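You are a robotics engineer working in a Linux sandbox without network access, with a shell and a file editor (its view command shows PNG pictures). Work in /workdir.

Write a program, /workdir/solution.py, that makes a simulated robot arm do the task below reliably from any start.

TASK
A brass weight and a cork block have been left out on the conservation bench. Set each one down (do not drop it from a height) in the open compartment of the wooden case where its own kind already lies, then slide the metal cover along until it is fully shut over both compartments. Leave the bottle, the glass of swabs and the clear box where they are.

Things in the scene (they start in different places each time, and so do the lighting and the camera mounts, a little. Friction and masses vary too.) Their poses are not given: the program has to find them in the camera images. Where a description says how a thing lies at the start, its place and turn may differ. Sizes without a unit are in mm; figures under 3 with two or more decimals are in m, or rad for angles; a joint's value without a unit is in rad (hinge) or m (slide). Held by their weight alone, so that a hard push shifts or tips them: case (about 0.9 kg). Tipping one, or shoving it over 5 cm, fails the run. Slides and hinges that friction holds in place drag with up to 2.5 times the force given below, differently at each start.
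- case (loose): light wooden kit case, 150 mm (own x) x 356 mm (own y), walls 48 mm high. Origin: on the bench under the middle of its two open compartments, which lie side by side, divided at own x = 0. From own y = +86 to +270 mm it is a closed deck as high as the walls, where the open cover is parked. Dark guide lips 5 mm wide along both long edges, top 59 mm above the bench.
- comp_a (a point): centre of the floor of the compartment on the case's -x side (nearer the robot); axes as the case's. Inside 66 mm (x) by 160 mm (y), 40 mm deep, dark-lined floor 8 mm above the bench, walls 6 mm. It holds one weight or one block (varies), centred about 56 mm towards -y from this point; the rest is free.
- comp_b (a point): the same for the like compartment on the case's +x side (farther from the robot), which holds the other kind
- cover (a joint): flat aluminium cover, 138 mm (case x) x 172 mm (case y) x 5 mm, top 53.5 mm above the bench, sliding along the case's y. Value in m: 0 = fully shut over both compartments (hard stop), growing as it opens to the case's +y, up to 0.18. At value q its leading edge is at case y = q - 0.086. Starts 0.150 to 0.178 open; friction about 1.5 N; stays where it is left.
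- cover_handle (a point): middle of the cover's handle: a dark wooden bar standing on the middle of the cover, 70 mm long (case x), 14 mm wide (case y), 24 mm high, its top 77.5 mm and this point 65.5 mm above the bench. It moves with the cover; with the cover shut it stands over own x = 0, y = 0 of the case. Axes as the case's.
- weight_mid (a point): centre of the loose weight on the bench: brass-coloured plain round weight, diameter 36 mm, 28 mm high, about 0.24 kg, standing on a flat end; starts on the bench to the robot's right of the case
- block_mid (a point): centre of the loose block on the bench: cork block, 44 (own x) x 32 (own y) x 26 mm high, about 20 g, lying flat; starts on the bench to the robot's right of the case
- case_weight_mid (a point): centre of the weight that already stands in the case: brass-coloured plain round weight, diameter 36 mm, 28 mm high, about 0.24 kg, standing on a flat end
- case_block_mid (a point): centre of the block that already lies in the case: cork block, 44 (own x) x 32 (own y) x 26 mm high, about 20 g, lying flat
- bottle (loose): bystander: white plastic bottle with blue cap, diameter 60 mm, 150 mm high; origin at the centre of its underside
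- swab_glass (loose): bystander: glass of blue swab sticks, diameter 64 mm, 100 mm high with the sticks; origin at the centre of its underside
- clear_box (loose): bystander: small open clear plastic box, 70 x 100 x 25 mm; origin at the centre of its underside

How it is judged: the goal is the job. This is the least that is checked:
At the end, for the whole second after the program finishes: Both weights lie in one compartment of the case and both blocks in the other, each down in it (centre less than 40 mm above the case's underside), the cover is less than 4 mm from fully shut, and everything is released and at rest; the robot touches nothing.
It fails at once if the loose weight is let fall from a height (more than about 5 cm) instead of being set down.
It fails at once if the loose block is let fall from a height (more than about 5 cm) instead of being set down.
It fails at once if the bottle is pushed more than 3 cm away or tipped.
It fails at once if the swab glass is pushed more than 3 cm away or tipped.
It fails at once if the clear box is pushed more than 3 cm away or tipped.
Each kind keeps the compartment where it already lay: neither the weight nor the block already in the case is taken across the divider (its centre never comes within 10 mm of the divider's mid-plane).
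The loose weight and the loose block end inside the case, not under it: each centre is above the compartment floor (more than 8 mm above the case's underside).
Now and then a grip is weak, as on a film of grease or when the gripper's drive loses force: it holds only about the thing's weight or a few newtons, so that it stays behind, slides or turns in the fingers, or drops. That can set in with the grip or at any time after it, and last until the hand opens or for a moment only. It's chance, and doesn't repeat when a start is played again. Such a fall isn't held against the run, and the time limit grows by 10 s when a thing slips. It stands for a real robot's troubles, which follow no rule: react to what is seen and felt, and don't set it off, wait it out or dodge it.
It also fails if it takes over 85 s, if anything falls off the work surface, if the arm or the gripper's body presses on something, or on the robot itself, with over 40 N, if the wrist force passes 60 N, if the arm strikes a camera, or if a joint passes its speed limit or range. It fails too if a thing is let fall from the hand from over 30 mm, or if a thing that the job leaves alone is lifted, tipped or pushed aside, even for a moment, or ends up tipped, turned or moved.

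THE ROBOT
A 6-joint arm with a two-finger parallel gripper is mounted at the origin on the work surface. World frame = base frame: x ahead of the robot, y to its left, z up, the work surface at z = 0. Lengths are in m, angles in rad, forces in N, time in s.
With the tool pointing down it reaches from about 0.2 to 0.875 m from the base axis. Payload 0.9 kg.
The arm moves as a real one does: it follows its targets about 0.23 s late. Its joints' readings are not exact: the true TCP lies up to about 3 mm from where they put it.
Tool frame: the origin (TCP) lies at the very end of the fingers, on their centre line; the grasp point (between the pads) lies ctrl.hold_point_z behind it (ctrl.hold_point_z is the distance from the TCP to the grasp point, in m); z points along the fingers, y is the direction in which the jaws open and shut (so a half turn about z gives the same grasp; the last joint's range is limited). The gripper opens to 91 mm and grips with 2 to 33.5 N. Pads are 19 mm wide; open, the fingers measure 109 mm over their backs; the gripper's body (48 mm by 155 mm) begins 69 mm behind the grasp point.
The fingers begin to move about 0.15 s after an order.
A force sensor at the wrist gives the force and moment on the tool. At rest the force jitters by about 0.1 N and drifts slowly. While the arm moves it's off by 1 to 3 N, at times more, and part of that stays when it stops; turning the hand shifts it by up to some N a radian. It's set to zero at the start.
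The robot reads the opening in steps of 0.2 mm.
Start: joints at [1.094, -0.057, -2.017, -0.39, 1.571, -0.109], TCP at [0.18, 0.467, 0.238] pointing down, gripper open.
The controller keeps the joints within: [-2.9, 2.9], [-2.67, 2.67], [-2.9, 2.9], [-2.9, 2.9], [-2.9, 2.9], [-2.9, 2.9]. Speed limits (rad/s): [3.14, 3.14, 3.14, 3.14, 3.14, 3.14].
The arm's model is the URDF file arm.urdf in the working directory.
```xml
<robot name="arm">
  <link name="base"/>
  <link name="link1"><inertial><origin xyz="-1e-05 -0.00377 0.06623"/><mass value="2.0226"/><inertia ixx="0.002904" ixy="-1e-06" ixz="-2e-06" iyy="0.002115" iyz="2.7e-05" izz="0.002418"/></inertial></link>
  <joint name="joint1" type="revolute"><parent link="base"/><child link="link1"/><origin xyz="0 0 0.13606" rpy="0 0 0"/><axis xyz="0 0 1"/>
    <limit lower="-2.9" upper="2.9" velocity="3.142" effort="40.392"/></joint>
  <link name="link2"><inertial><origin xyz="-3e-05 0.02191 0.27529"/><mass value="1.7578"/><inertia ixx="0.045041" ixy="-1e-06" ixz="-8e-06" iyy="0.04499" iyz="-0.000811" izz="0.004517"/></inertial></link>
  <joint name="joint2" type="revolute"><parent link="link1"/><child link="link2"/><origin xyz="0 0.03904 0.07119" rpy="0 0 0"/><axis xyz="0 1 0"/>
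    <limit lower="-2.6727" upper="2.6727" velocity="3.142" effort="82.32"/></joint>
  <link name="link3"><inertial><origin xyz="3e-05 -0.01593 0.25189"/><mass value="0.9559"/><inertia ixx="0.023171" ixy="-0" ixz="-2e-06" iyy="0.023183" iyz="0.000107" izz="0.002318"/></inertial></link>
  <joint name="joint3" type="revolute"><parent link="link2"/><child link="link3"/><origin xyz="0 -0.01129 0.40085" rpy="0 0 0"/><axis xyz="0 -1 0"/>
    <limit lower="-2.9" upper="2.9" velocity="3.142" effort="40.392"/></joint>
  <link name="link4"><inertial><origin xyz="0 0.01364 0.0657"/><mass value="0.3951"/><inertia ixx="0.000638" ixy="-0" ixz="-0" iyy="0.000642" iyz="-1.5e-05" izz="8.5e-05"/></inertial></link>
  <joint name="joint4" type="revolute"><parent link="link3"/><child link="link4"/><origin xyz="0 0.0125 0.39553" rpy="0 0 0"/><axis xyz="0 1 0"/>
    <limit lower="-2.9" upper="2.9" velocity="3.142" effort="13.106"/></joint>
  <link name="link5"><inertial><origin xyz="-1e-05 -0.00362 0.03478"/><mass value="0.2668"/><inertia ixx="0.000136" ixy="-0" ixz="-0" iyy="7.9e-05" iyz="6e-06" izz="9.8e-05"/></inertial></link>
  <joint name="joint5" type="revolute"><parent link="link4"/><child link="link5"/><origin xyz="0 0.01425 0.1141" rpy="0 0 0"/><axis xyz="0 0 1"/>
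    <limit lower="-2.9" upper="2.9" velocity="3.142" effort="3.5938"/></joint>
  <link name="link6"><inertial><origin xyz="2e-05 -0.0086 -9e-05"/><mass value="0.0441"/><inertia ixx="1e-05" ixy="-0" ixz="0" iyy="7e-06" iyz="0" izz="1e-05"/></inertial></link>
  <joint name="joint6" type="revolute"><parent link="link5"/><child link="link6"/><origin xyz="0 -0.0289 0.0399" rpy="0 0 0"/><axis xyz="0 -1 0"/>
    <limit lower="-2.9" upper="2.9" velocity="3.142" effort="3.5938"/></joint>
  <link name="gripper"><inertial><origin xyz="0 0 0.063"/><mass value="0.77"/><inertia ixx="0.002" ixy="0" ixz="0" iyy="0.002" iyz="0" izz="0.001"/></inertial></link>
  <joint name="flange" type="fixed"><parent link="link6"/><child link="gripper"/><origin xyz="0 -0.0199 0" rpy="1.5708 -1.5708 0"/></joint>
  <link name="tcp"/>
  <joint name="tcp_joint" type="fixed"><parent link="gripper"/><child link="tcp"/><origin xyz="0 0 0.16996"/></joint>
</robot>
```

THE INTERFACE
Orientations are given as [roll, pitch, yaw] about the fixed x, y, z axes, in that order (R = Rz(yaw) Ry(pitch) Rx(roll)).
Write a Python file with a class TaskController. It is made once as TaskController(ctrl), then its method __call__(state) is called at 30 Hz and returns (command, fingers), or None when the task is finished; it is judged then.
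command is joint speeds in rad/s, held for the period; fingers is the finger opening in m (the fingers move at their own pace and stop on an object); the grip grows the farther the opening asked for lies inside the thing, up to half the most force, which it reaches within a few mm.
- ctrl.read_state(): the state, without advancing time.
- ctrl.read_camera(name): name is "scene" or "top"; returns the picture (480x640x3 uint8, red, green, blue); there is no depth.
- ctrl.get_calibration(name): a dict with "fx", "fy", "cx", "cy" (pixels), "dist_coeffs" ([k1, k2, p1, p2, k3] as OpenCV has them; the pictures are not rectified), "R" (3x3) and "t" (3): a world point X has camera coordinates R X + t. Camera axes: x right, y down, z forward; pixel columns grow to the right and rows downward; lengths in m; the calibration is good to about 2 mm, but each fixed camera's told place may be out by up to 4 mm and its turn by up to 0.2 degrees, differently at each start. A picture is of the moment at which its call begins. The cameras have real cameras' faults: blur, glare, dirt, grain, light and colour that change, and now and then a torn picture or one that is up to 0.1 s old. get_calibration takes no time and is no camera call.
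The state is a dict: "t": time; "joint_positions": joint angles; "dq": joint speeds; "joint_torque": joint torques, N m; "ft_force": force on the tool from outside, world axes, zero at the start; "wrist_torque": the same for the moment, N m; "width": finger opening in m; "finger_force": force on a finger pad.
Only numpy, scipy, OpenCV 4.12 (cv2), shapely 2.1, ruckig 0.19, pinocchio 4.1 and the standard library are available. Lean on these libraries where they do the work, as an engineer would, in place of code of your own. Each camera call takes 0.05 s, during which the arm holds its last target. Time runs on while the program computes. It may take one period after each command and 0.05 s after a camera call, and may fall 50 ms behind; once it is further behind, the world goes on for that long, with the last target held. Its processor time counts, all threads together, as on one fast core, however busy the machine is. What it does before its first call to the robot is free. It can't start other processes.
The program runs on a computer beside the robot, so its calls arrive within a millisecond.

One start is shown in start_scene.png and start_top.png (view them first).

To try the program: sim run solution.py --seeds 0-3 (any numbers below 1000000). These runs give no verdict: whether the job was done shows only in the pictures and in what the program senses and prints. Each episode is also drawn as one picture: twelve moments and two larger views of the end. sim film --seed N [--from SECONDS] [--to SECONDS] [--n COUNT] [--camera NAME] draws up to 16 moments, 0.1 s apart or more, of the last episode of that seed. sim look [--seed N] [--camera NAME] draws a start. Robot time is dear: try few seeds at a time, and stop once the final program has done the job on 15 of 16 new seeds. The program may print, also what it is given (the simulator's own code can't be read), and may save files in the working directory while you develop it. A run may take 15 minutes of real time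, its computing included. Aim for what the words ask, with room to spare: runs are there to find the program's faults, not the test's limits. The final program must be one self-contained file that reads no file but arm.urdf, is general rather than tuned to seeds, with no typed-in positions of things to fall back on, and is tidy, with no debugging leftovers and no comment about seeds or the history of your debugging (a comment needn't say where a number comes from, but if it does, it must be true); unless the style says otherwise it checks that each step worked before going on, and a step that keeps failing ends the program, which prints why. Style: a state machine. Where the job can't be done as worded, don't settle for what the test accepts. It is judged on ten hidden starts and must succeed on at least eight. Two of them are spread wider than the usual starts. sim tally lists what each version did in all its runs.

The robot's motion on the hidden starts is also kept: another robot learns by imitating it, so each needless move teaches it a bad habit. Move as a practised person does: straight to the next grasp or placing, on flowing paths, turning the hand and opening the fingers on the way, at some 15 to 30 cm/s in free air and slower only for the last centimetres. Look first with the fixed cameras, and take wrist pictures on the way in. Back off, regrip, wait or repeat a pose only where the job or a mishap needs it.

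View /workdir/start_scene.png

View /workdir/start_top.png

```bash
cd /workdir; ls -la; sim --help; sim run --help; sim look --help; sim film --help; nproc; python3 -V
```

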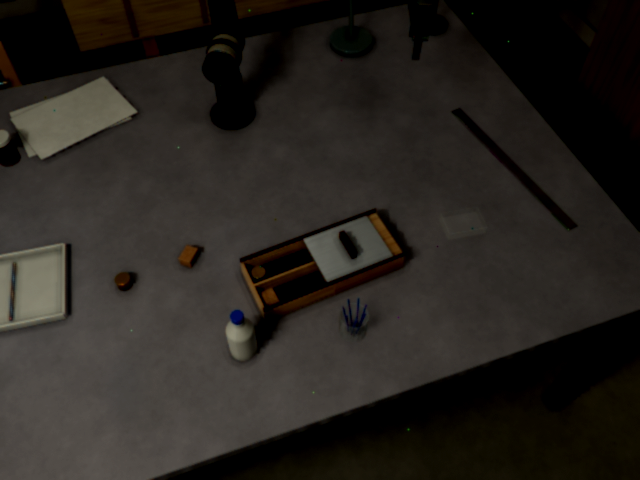

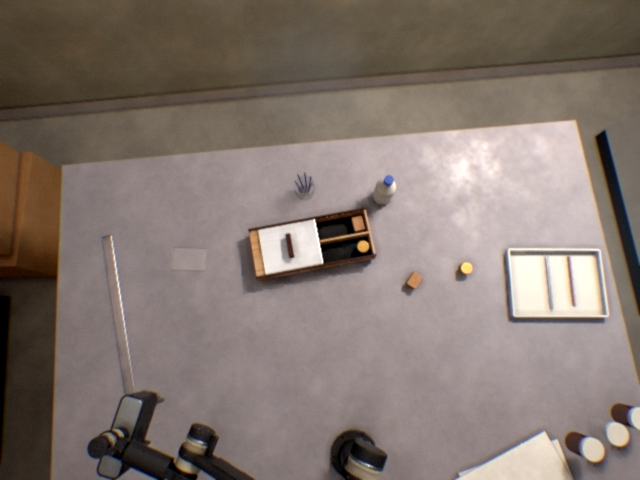

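```text
total 600
drwxr-xr-x  3 agent agent   4096 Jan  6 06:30 .
drwxr-xr-x 23 root  root    4096 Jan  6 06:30 ..
-rw-r--r--  1 agent agent   3027 Jan  1  1970 arm.urdf
drwxr-xr-x  2 agent agent   4096 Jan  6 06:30 pics
-rw-r--r--  1 agent agent 229341 Jan  1  1970 start_scene.png
-rw-r--r--  1 agent agent 365896 Jan  1  1970 start_top.png
usage: sim [-h] {run,look,film,tally} ...

positional arguments:
  {run,look,film,tally}

options:
  -h, --help            show this help message and exit
usage: sim run [-h] [--seeds SEEDS] [--film] program

positional arguments:
  program

options:
  -h, --help     show this help message and exit
  --seeds SEEDS
  --film
usage: sim look [-h] [--seed SEED] [--camera CAMERA]

options:
  -h, --help       show this help message and exit
  --seed SEED
  --camera CAMERA
usage: sim film [-h] [--seed SEED] [--from START] [--to STOP] [--n N]
                [--camera CAMERA]

options:
  -h, --help       show this help message and exit
  --seed SEED
  --from START
  --to STOP
  --n N
  --camera CAMERA
4
Python 3.13.15
```

```bash
cd /workdir; mkdir -p data; cat > grab.py <<'E'
import numpy as np, pickle, time, os
class TaskController:
    def __init__(s, ctrl):
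        s.c=ctrl
        print([a for a in dir(ctrl) if not a.startswith('_')], ctrl.hold_point_z)
        d={'st':ctrl.read_state()}
        for n in('top','scene'):
            d[n+'_cal']=ctrl.get_calibration(n)
            d[n]=[]
        for i in range(4):
            for n in('top','scene'): d[n].append(ctrl.read_camera(n))
        k=len(os.listdir('data'))
        pickle.dump(d,open(f'data/{k:03d}.pkl','wb'))
        if k==0: print(d['st'],d['top_cal'],d['scene_cal'],ctrl.read_state())
    def __call__(s,st): return None
E
time sim run grab.py --seeds 0-11; ls data pics; sim tally
```

```text
seed 0: ran (1.7 s)
  peaks (forces smoothed over 0.04 s; joint_speed as a share of its limit): {'wrist_N': 0.01, 'joint_speed': 0.0}
  printed:
    ['PlanningError', 'get_calibration', 'hold_point_z', 'read_camera', 'read_state'] 0.0115
seed 1: ran (1.7 s)
  peaks (forces smoothed over 0.04 s; joint_speed as a share of its limit): {'wrist_N': 0.01, 'joint_speed': 0.0}
  printed:
    ['PlanningError', 'get_calibration', 'hold_point_z', 'read_camera', 'read_state'] 0.0115
seed 2: ran (1.7 s)
  peaks (forces smoothed over 0.04 s; joint_speed as a share of its limit): {'wrist_N': 0.01, 'joint_speed': 0.0}
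  printed:
    ['PlanningError', 'get_calibration', 'hold_point_z', 'read_camera', 'read_state'] 0.0115
    {'t': 0.0, 'joint_positions': array([ 1.0939136 , -0.05488936, -2.01743877, -0.38684538,  1.57220365,
           -0.10922606]), 'dq': array([-0.00063094, -0.0008023 ,  0.00114198,  0.00131499,  0.00087253,
           -0.00138665]), 'joint_torque': array([ 1.66732420e-02, -8.45327289e+00,  1.03939335e+01, -1.99812518e+00,
           -2.50194829e-03, -1.46817017e-02]), 'ft_force': array([0., 0., 0.]), 'wrist_torque': array([-0.00022317,  0.00211197,  0.00159263]), 'finger_force': 0.0, 'width': 0.09110399999999999} {'fx': 432.27, 'fy': 431.83, 'cx': 321.58, 'cy': 240.52, 'dist_coeffs': array([-5.334e-02,  6.130e-02,  9.000e-05,  2.300e-04, -2.032e-02]), 'R': array([[-0.09295718, -0.99566563,  0.00298549],
           [-0.97254758,  0.09015557, -0.21453011],
           [ 0.2133311 , -0.02284565, -0.97671281]]), 't': array([0.08890231, 0.59415751, 1.22064235])} {'fx': 608.2933333333333, 'fy': 607.6533333333333, 'cx': 315.44666666666666, 'cy': 242.64666666666668, 'dist_coeffs': array([0., 0., 0., 0., 0.]), 'R': array([[ 0.29137914,  0.95651849, -0.0130604 ],
           [ 0.78039609, -0.24557959, -0.5750414 ],
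           [-0.5532451 ,  0.15736278, -0.81802006]]), 't': array([-0.20594088, -0.42608839,  1.79719007])} {'t': 0.4, 'joint_positions': array([ 1.0939013 , -0.0548966 , -2.01740725, -0.38685388,  1.57221222,
           -0.10923188]), 'dq': array([ 0.0004627 ,  0.00013922, -0.00166071,  0.00047635,  0.0005069 ,
           -0.00050646]), 'joint_torque': array([-2.18216155e-02, -8.45910070e+00,  1.04053554e+01, -1.97112504e+00,
           -2.01133428e-02, -2.46854714e-03]), 'ft_force': array([ 0.15557182, -0.1325429 ,  0.0336862 ]), 'wrist_torque': array([ 0.01331135, -0.00271024,  0.02135682]), 'finger_force': 0.0, 'width': 0.09110399999999999}
seed 3: ran (1.7 s)
  peaks (forces smoothed over 0.04 s; joint_speed as a share of its limit): {'wrist_N': 0.01, 'joint_speed': 0.0}
  printed:
    ['PlanningError', 'get_calibration', 'hold_point_z', 'read_camera', 'read_state'] 0.0115
seed 4: ran (1.7 s)
  peaks (forces smoothed over 0.04 s; joint_speed as a share of its limit): {'wrist_N': 0.01, 'joint_speed': 0.0}
  printed:
    ['PlanningError', 'get_calibration', 'hold_point_z', 'read_camera', 'read_state'] 0.0115
seed 5: ran (1.7 s)
  peaks (forces smoothed over 0.04 s; joint_speed as a share of its limit): {'wrist_N': 0.01, 'joint_speed': 0.0}
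  printed:
    ['PlanningError', 'get_calibration', 'hold_point_z', 'read_camera', 'read_state'] 0.0115
seed 6: ran (1.7 s)
  peaks (forces smoothed over 0.04 s; joint_speed as a share of its limit): {'wrist_N': 0.01, 'joint_speed': 0.0}
  printed:
    ['PlanningError', 'get_calibration', 'hold_point_z', 'read_camera', 'read_state'] 0.0115
seed 7: ran (1.7 s)
  peaks (forces smoothed over 0.04 s; joint_speed as a share of its limit): {'wrist_N': 0.01, 'joint_speed': 0.0}
  printed:
    ['PlanningError', 'get_calibration', 'hold_point_z', 'read_camera', 'read_state'] 0.0115
seed 8: ran (1.7 s)
  peaks (forces smoothed over 0.04 s; joint_speed as a share of its limit): {'wrist_N': 0.01, 'joint_speed': 0.0}
  printed:
    ['PlanningError', 'get_calibration', 'hold_point_z', 'read_camera', 'read_state'] 0.0115
seed 9: ran (1.7 s)
  peaks (forces smoothed over 0.04 s; joint_speed as a share of its limit): {'wrist_N': 0.01, 'joint_speed': 0.0}
  printed:
    ['PlanningError', 'get_calibration', 'hold_point_z', 'read_camera', 'read_state'] 0.0115
seed 10: ran (1.7 s)
  peaks (forces smoothed over 0.04 s; joint_speed as a share of its limit): {'wrist_N': 0.01, 'joint_speed': 0.0}
  printed:
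    ['PlanningError', 'get_calibration', 'hold_point_z', 'read_camera', 'read_state'] 0.0115
seed 11: ran (1.7 s)
  peaks (forces smoothed over 0.04 s; joint_speed as a share of its limit): {'wrist_N': 0.01, 'joint_speed': 0.0}
  printed:
    ['PlanningError', 'get_calibration', 'hold_point_z', 'read_camera', 'read_state'] 0.0115
12 run
data:
000.pkl
001.pkl
002.pkl
003.pkl
004.pkl
005.pkl
006.pkl
007.pkl
008.pkl
009.pkl
010.pkl
011.pkl

pics:
version 1, grab.py: 12 runs, on seeds 0-11; peak wrist force 0 N, highest fall 0 mm, largest shift of a thing to be left alone 0 mm
The program as it stands hasn't run.

real	1m2.793s
user	0m0.060s
sys	0m0.016s
```

```bash
cd /workdir; cat > m.py <<'E'
import pickle,glob,cv2,numpy as np
D=[pickle.load(open(f,'rb')) for f in sorted(glob.glob('data/*.pkl'))]
for n in('top','scene'):
    ims=[d[n][0] for d in D]
    cv2.imwrite(f'{n}_all.png',np.vstack([np.hstack(ims[i*3:i*3+3]) for i in range(4)])[...,::-1])
    for d in D:
        c=d[n+'_cal'];print(n,(-c['R'].T@c['t']).round(3),c['fx'],c['dist_coeffs'][:2])
E
python3 m.py; ls pics
```

View /workdir/top_all.png

View /workdir/scene_all.png

```text
top [0.326 0.063 1.319] 432.27 [-0.05334  0.0613 ]
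top [0.339 0.046 1.321] 432.27 [-0.05334  0.0613 ]
top [0.316 0.045 1.316] 432.27 [-0.05334  0.0613 ]
top [0.331 0.035 1.294] 432.27 [-0.05334  0.0613 ]
top [0.325 0.057 1.308] 432.27 [-0.05334  0.0613 ]
top [0.317 0.032 1.321] 432.27 [-0.05334  0.0613 ]
top [0.353 0.031 1.309] 432.27 [-0.05334  0.0613 ]
top [0.313 0.037 1.3  ] 432.27 [-0.05334  0.0613 ]
top [0.324 0.044 1.32 ] 432.27 [-0.05334  0.0613 ]
top [0.347 0.055 1.311] 432.27 [-0.05334  0.0613 ]
top [0.352 0.037 1.326] 432.27 [-0.05334  0.0613 ]
top [0.323 0.037 1.326] 432.27 [-0.05334  0.0613 ]
scene [ 1.387 -0.19   1.222] 608.2933333333333 [0. 0.]
scene [ 1.385 -0.206  1.224] 608.2933333333333 [0. 0.]
scene [ 1.369 -0.217  1.198] 608.2933333333333 [0. 0.]
scene [ 1.367 -0.195  1.235] 608.2933333333333 [0. 0.]
scene [ 1.372 -0.208  1.221] 608.2933333333333 [0. 0.]
scene [ 1.383 -0.181  1.221] 608.2933333333333 [0. 0.]
scene [ 1.368 -0.202  1.228] 608.2933333333333 [0. 0.]
scene [ 1.362 -0.214  1.197] 608.2933333333333 [0. 0.]
scene [ 1.376 -0.189  1.208] 608.2933333333333 [0. 0.]
scene [ 1.399 -0.197  1.197] 608.2933333333333 [0. 0.]
scene [ 1.37  -0.192  1.219] 608.2933333333333 [0. 0.]
scene [ 1.362 -0.179  1.221] 608.2933333333333 [0. 0.]
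```

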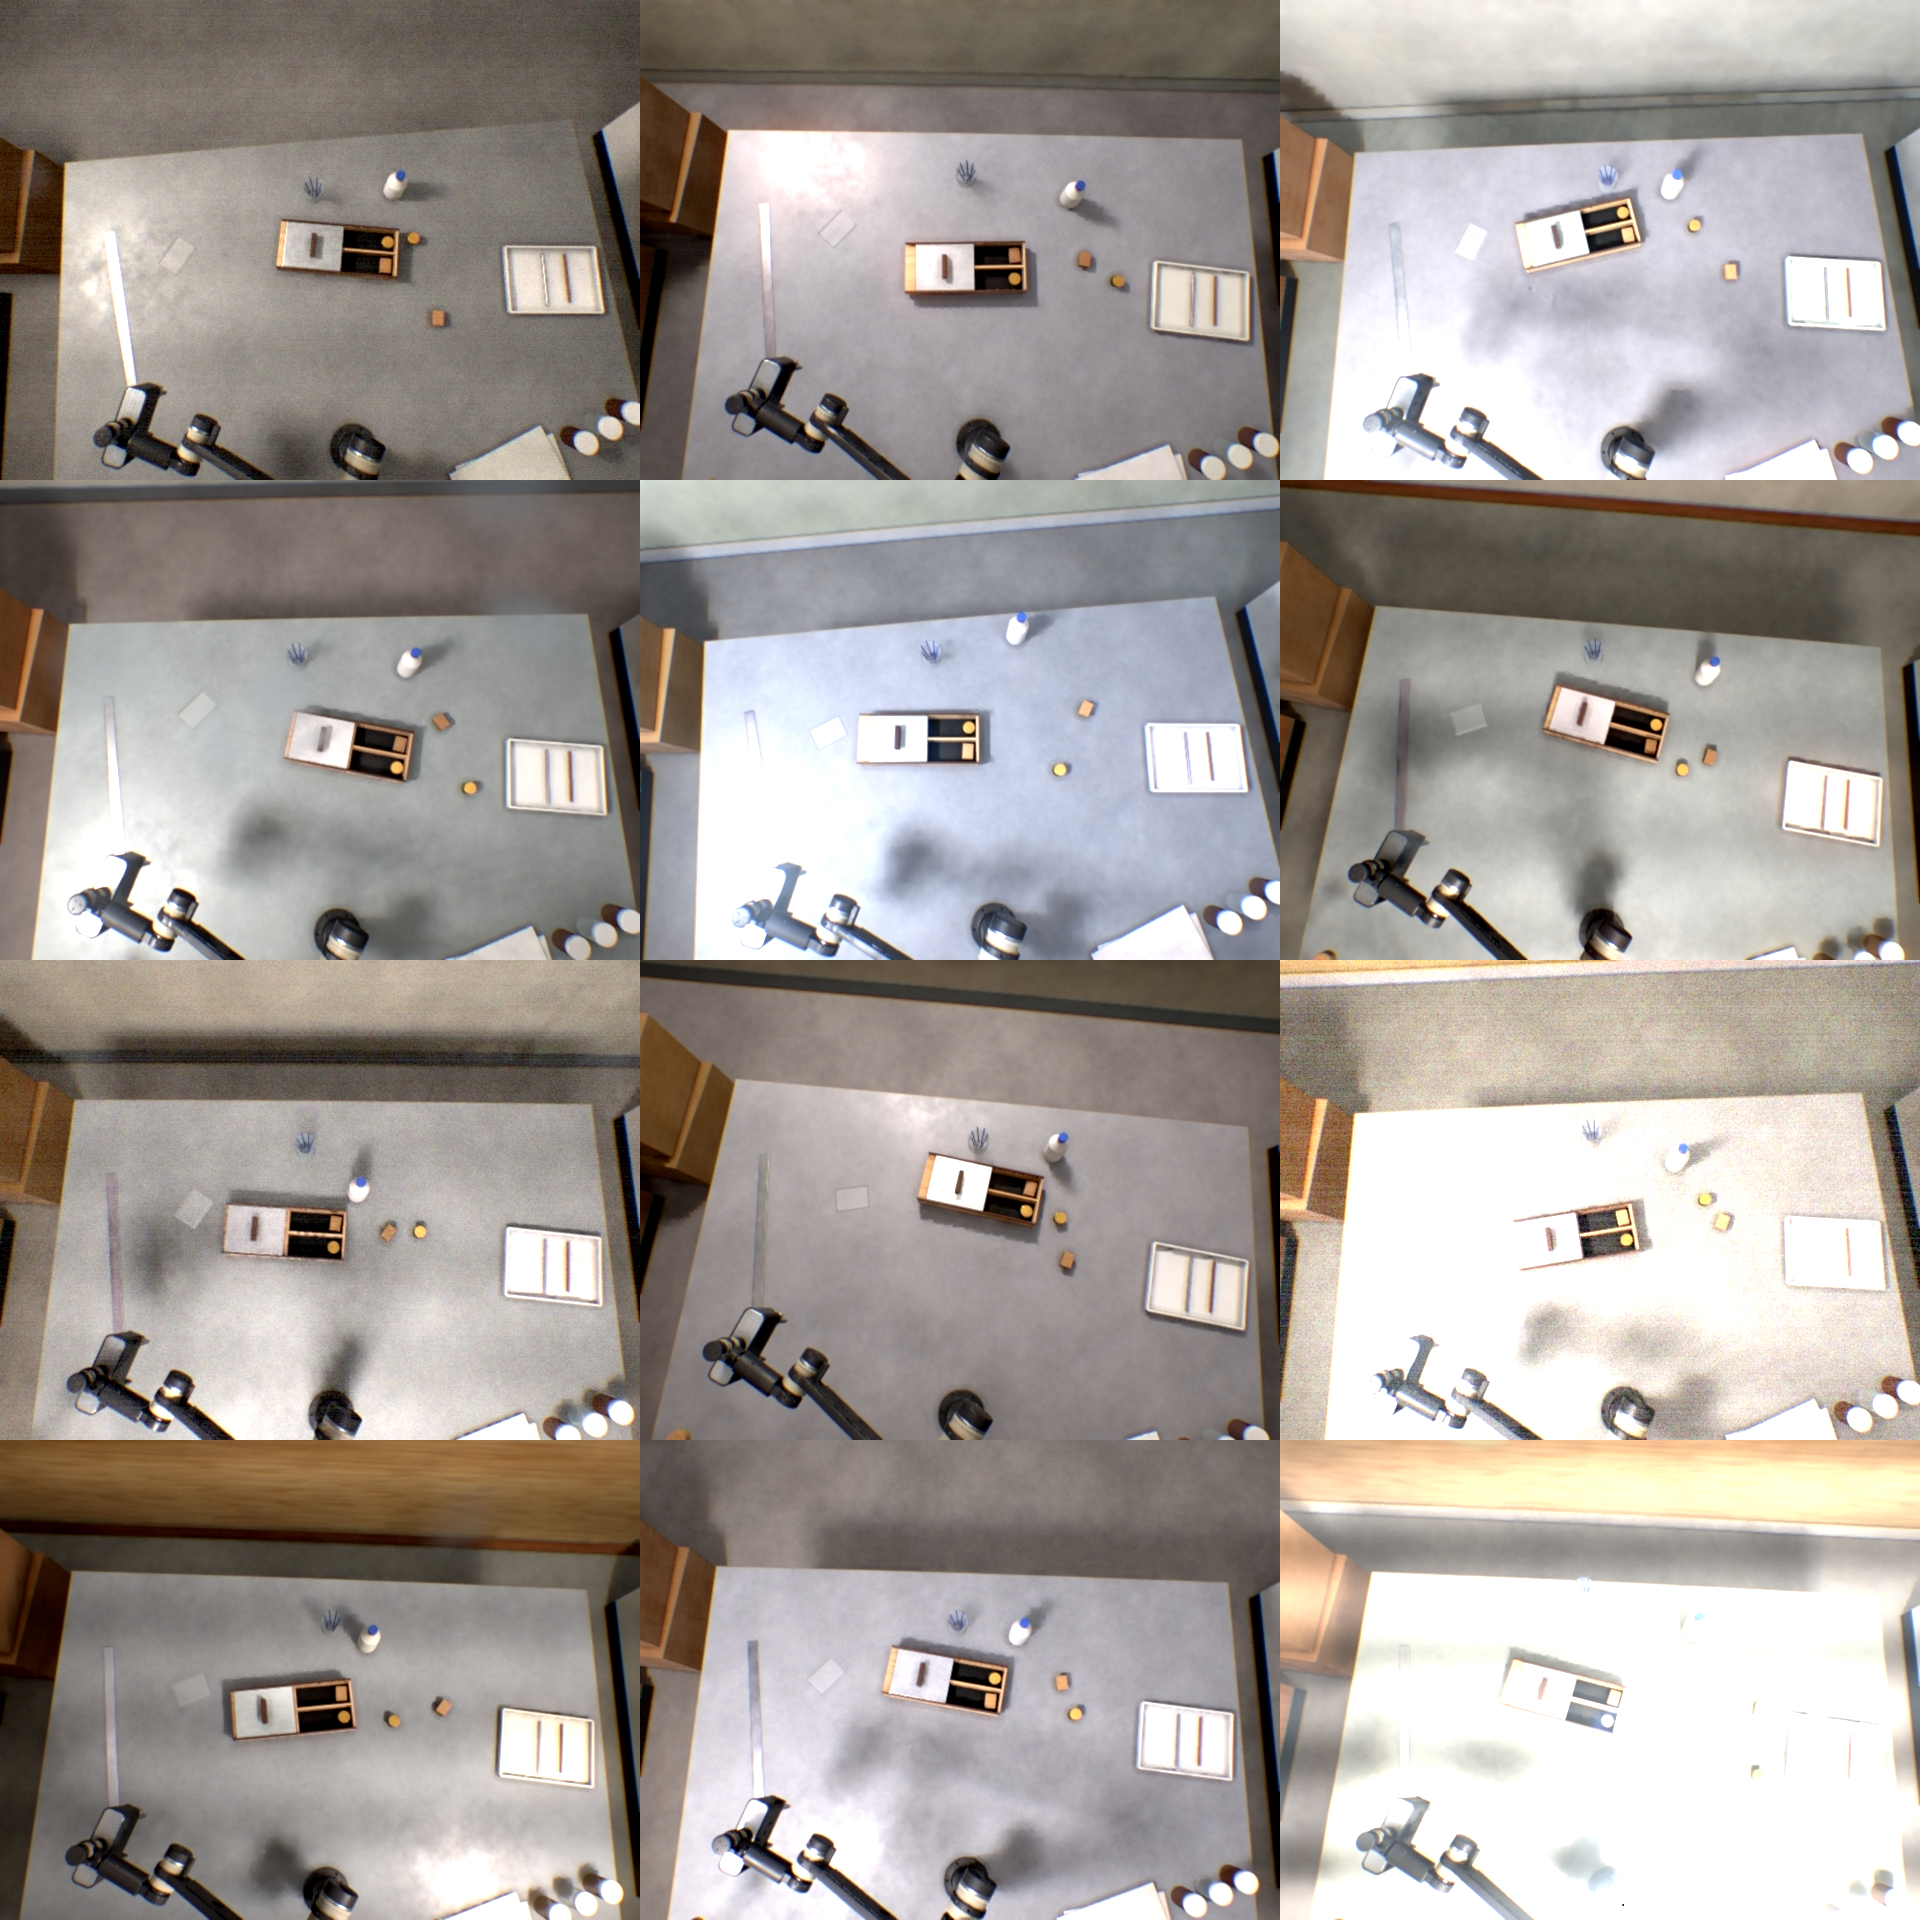

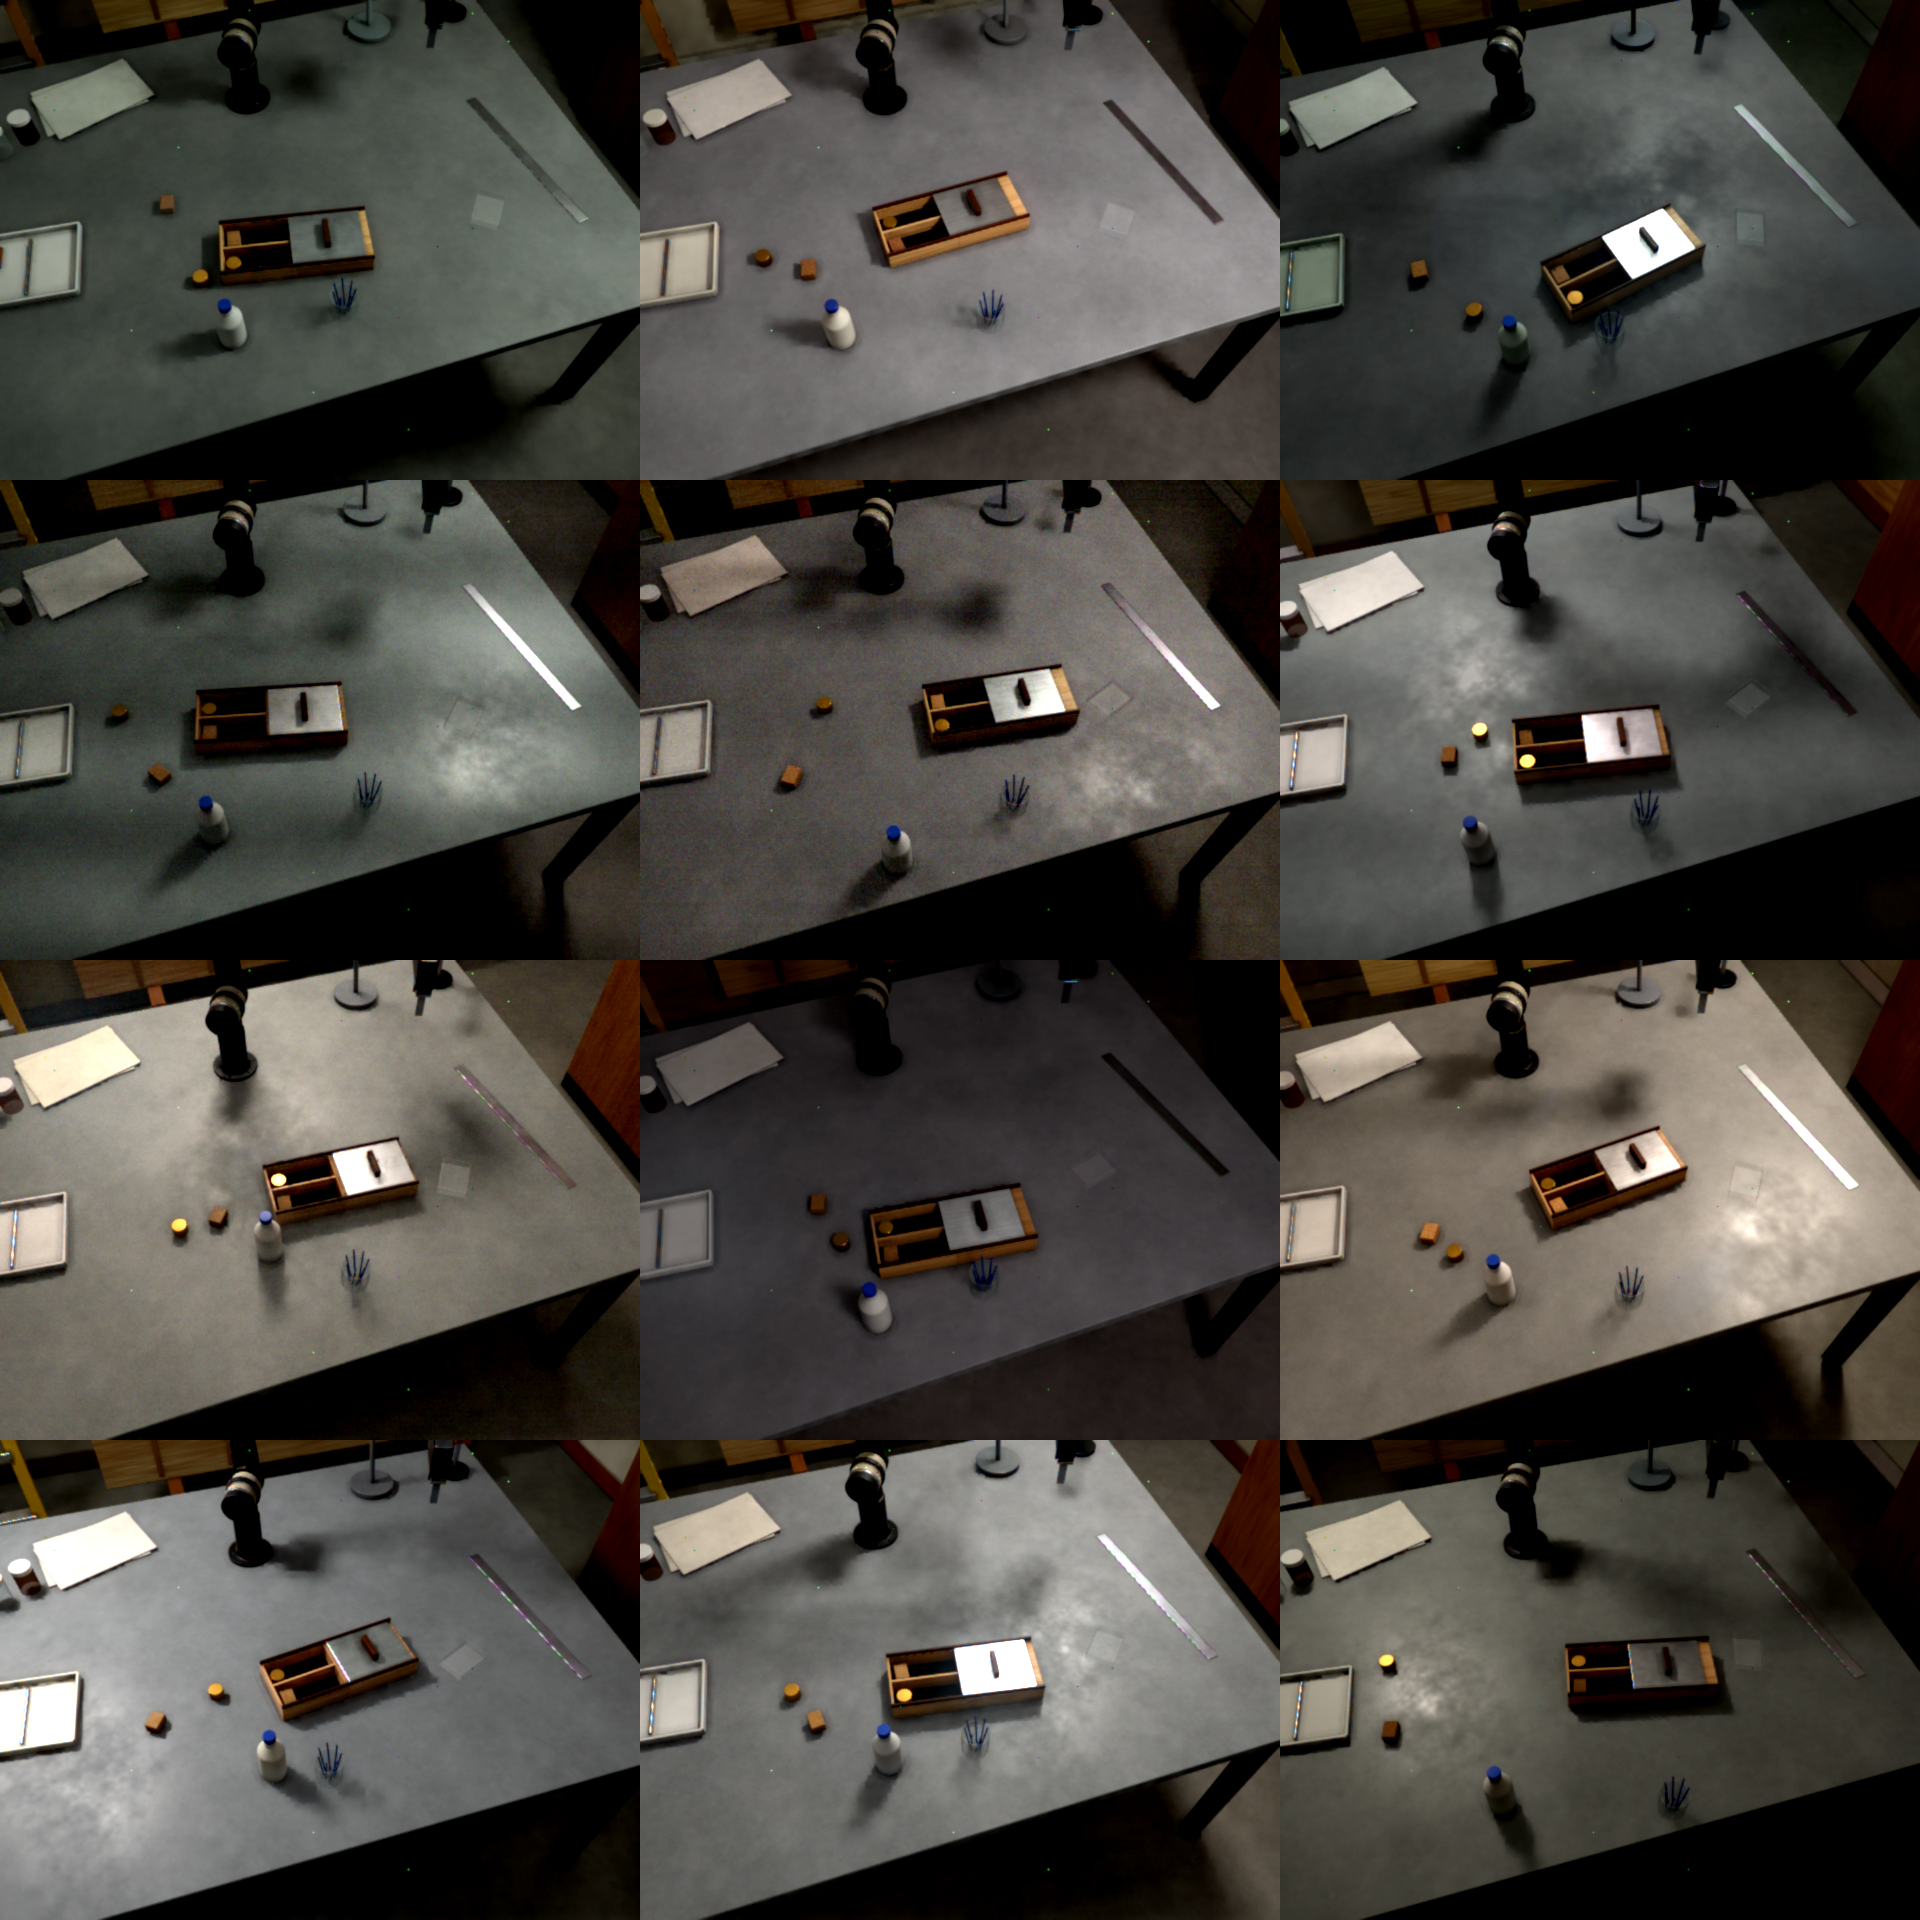

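```bash
cd /workdir; cat > m2.py <<'E'
import pickle,glob,cv2,numpy as np
D=[pickle.load(open(f,'rb')) for f in sorted(glob.glob('data/*.pkl'))]
def ortho(im,c,z,res=0.001):
    xs=np.arange(0.78,0.36,-res);ys=np.arange(0.35,-0.5,-res)
    X,Y=np.meshgrid(xs,ys,indexing='ij')
    P=np.stack([X,Y,0*X+z],-1).reshape(-1,3)
    K=np.array([[c['fx'],0,c['cx']],[0,c['fy'],c['cy']],[0,0,1]])
    uv=cv2.projectPoints(P,cv2.Rodrigues(c['R'])[0],c['t'],K,c['dist_coeffs'])[0].reshape(*X.shape,2).astype('f4')
    return cv2.remap(im,uv,None,cv2.INTER_CUBIC)
for j,idx in enumerate([(0,1,3,6),(7,8,11,2)]):
  rows=[]
  for i in idx:
    d=D[i]
    t=np.mean(d['top'],0).astype('u1'); s=(255*(np.mean(d['scene'],0)/255)**0.6).astype('u1')
    rows.append(np.hstack([ortho(t,d['top_cal'],.04),ortho(s,d['scene_cal'],.04)]))
  cv2.imwrite(f'o{j}.png',np.vstack(rows)[...,::-1])
for d in D: print([np.round(im.mean(),1) for im in d['top']],[np.round(im.mean(),1) for im in d['scene']], np.abs(d['top'][0].astype(int)-d['top'][1]).mean())
E
python3 m2.py
```

View /workdir/o0.png

View /workdir/o1.png

```text
[np.float64(121.6), np.float64(121.7), np.float64(122.0), np.float64(121.9)] [np.float64(55.9), np.float64(97.7), np.float64(77.8), np.float64(77.7)] 5.207561848958333
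[np.float64(131.4), np.float64(131.3), np.float64(131.2), np.float64(131.3)] [np.float64(87.9), np.float64(88.5), np.float64(89.3), np.float64(89.3)] 1.5128602430555556
[np.float64(192.3), np.float64(192.3), np.float64(192.3), np.float64(192.3)] [np.float64(47.7), np.float64(59.3), np.float64(34.6), np.float64(60.4)] 0.8687131076388889
[np.float64(142.1), np.float64(142.1), np.float64(142.1), np.float64(142.1)] [np.float64(60.7), np.float64(100.3), np.float64(97.9), np.float64(95.4)] 0.9344227430555555
[np.float64(182.6), np.float64(182.6), np.float64(182.6), np.float64(182.6)] [np.float64(65.0), np.float64(57.9), np.float64(26.5), np.float64(60.5)] 0.7805230034722223
[np.float64(134.0), np.float64(134.7), np.float64(135.2), np.float64(134.9)] [np.float64(65.5), np.float64(74.8), np.float64(47.9), np.float64(72.8)] 5.580964626736111
[np.float64(151.8), np.float64(151.3), np.float64(150.8), np.float64(150.9)] [np.float64(94.1), np.float64(94.1), np.float64(75.6), np.float64(94.1)] 6.611161024305556
[np.float64(129.0), np.float64(129.0), np.float64(128.9), np.float64(128.9)] [np.float64(40.2), np.float64(40.0), np.float64(39.4), np.float64(37.4)] 1.2172819010416667
[np.float64(209.6), np.float64(209.5), np.float64(209.6), np.float64(209.4)] [np.float64(93.1), np.float64(121.5), np.float64(86.7), np.float64(93.1)] 5.878102213541666
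[np.float64(120.1), np.float64(120.5), np.float64(119.8), np.float64(118.9)] [np.float64(92.1), np.float64(115.0), np.float64(125.1), np.float64(146.9)] 7.638589409722222
[np.float64(155.2), np.float64(155.3), np.float64(155.3), np.float64(155.3)] [np.float64(94.1), np.float64(64.1), np.float64(59.7), np.float64(64.1)] 1.5246267361111112
[np.float64(226.8), np.float64(225.9), np.float64(227.3), np.float64(229.2)] [np.float64(51.6), np.float64(51.6), np.float64(23.0), np.float64(52.5)] 11.347349175347222
```

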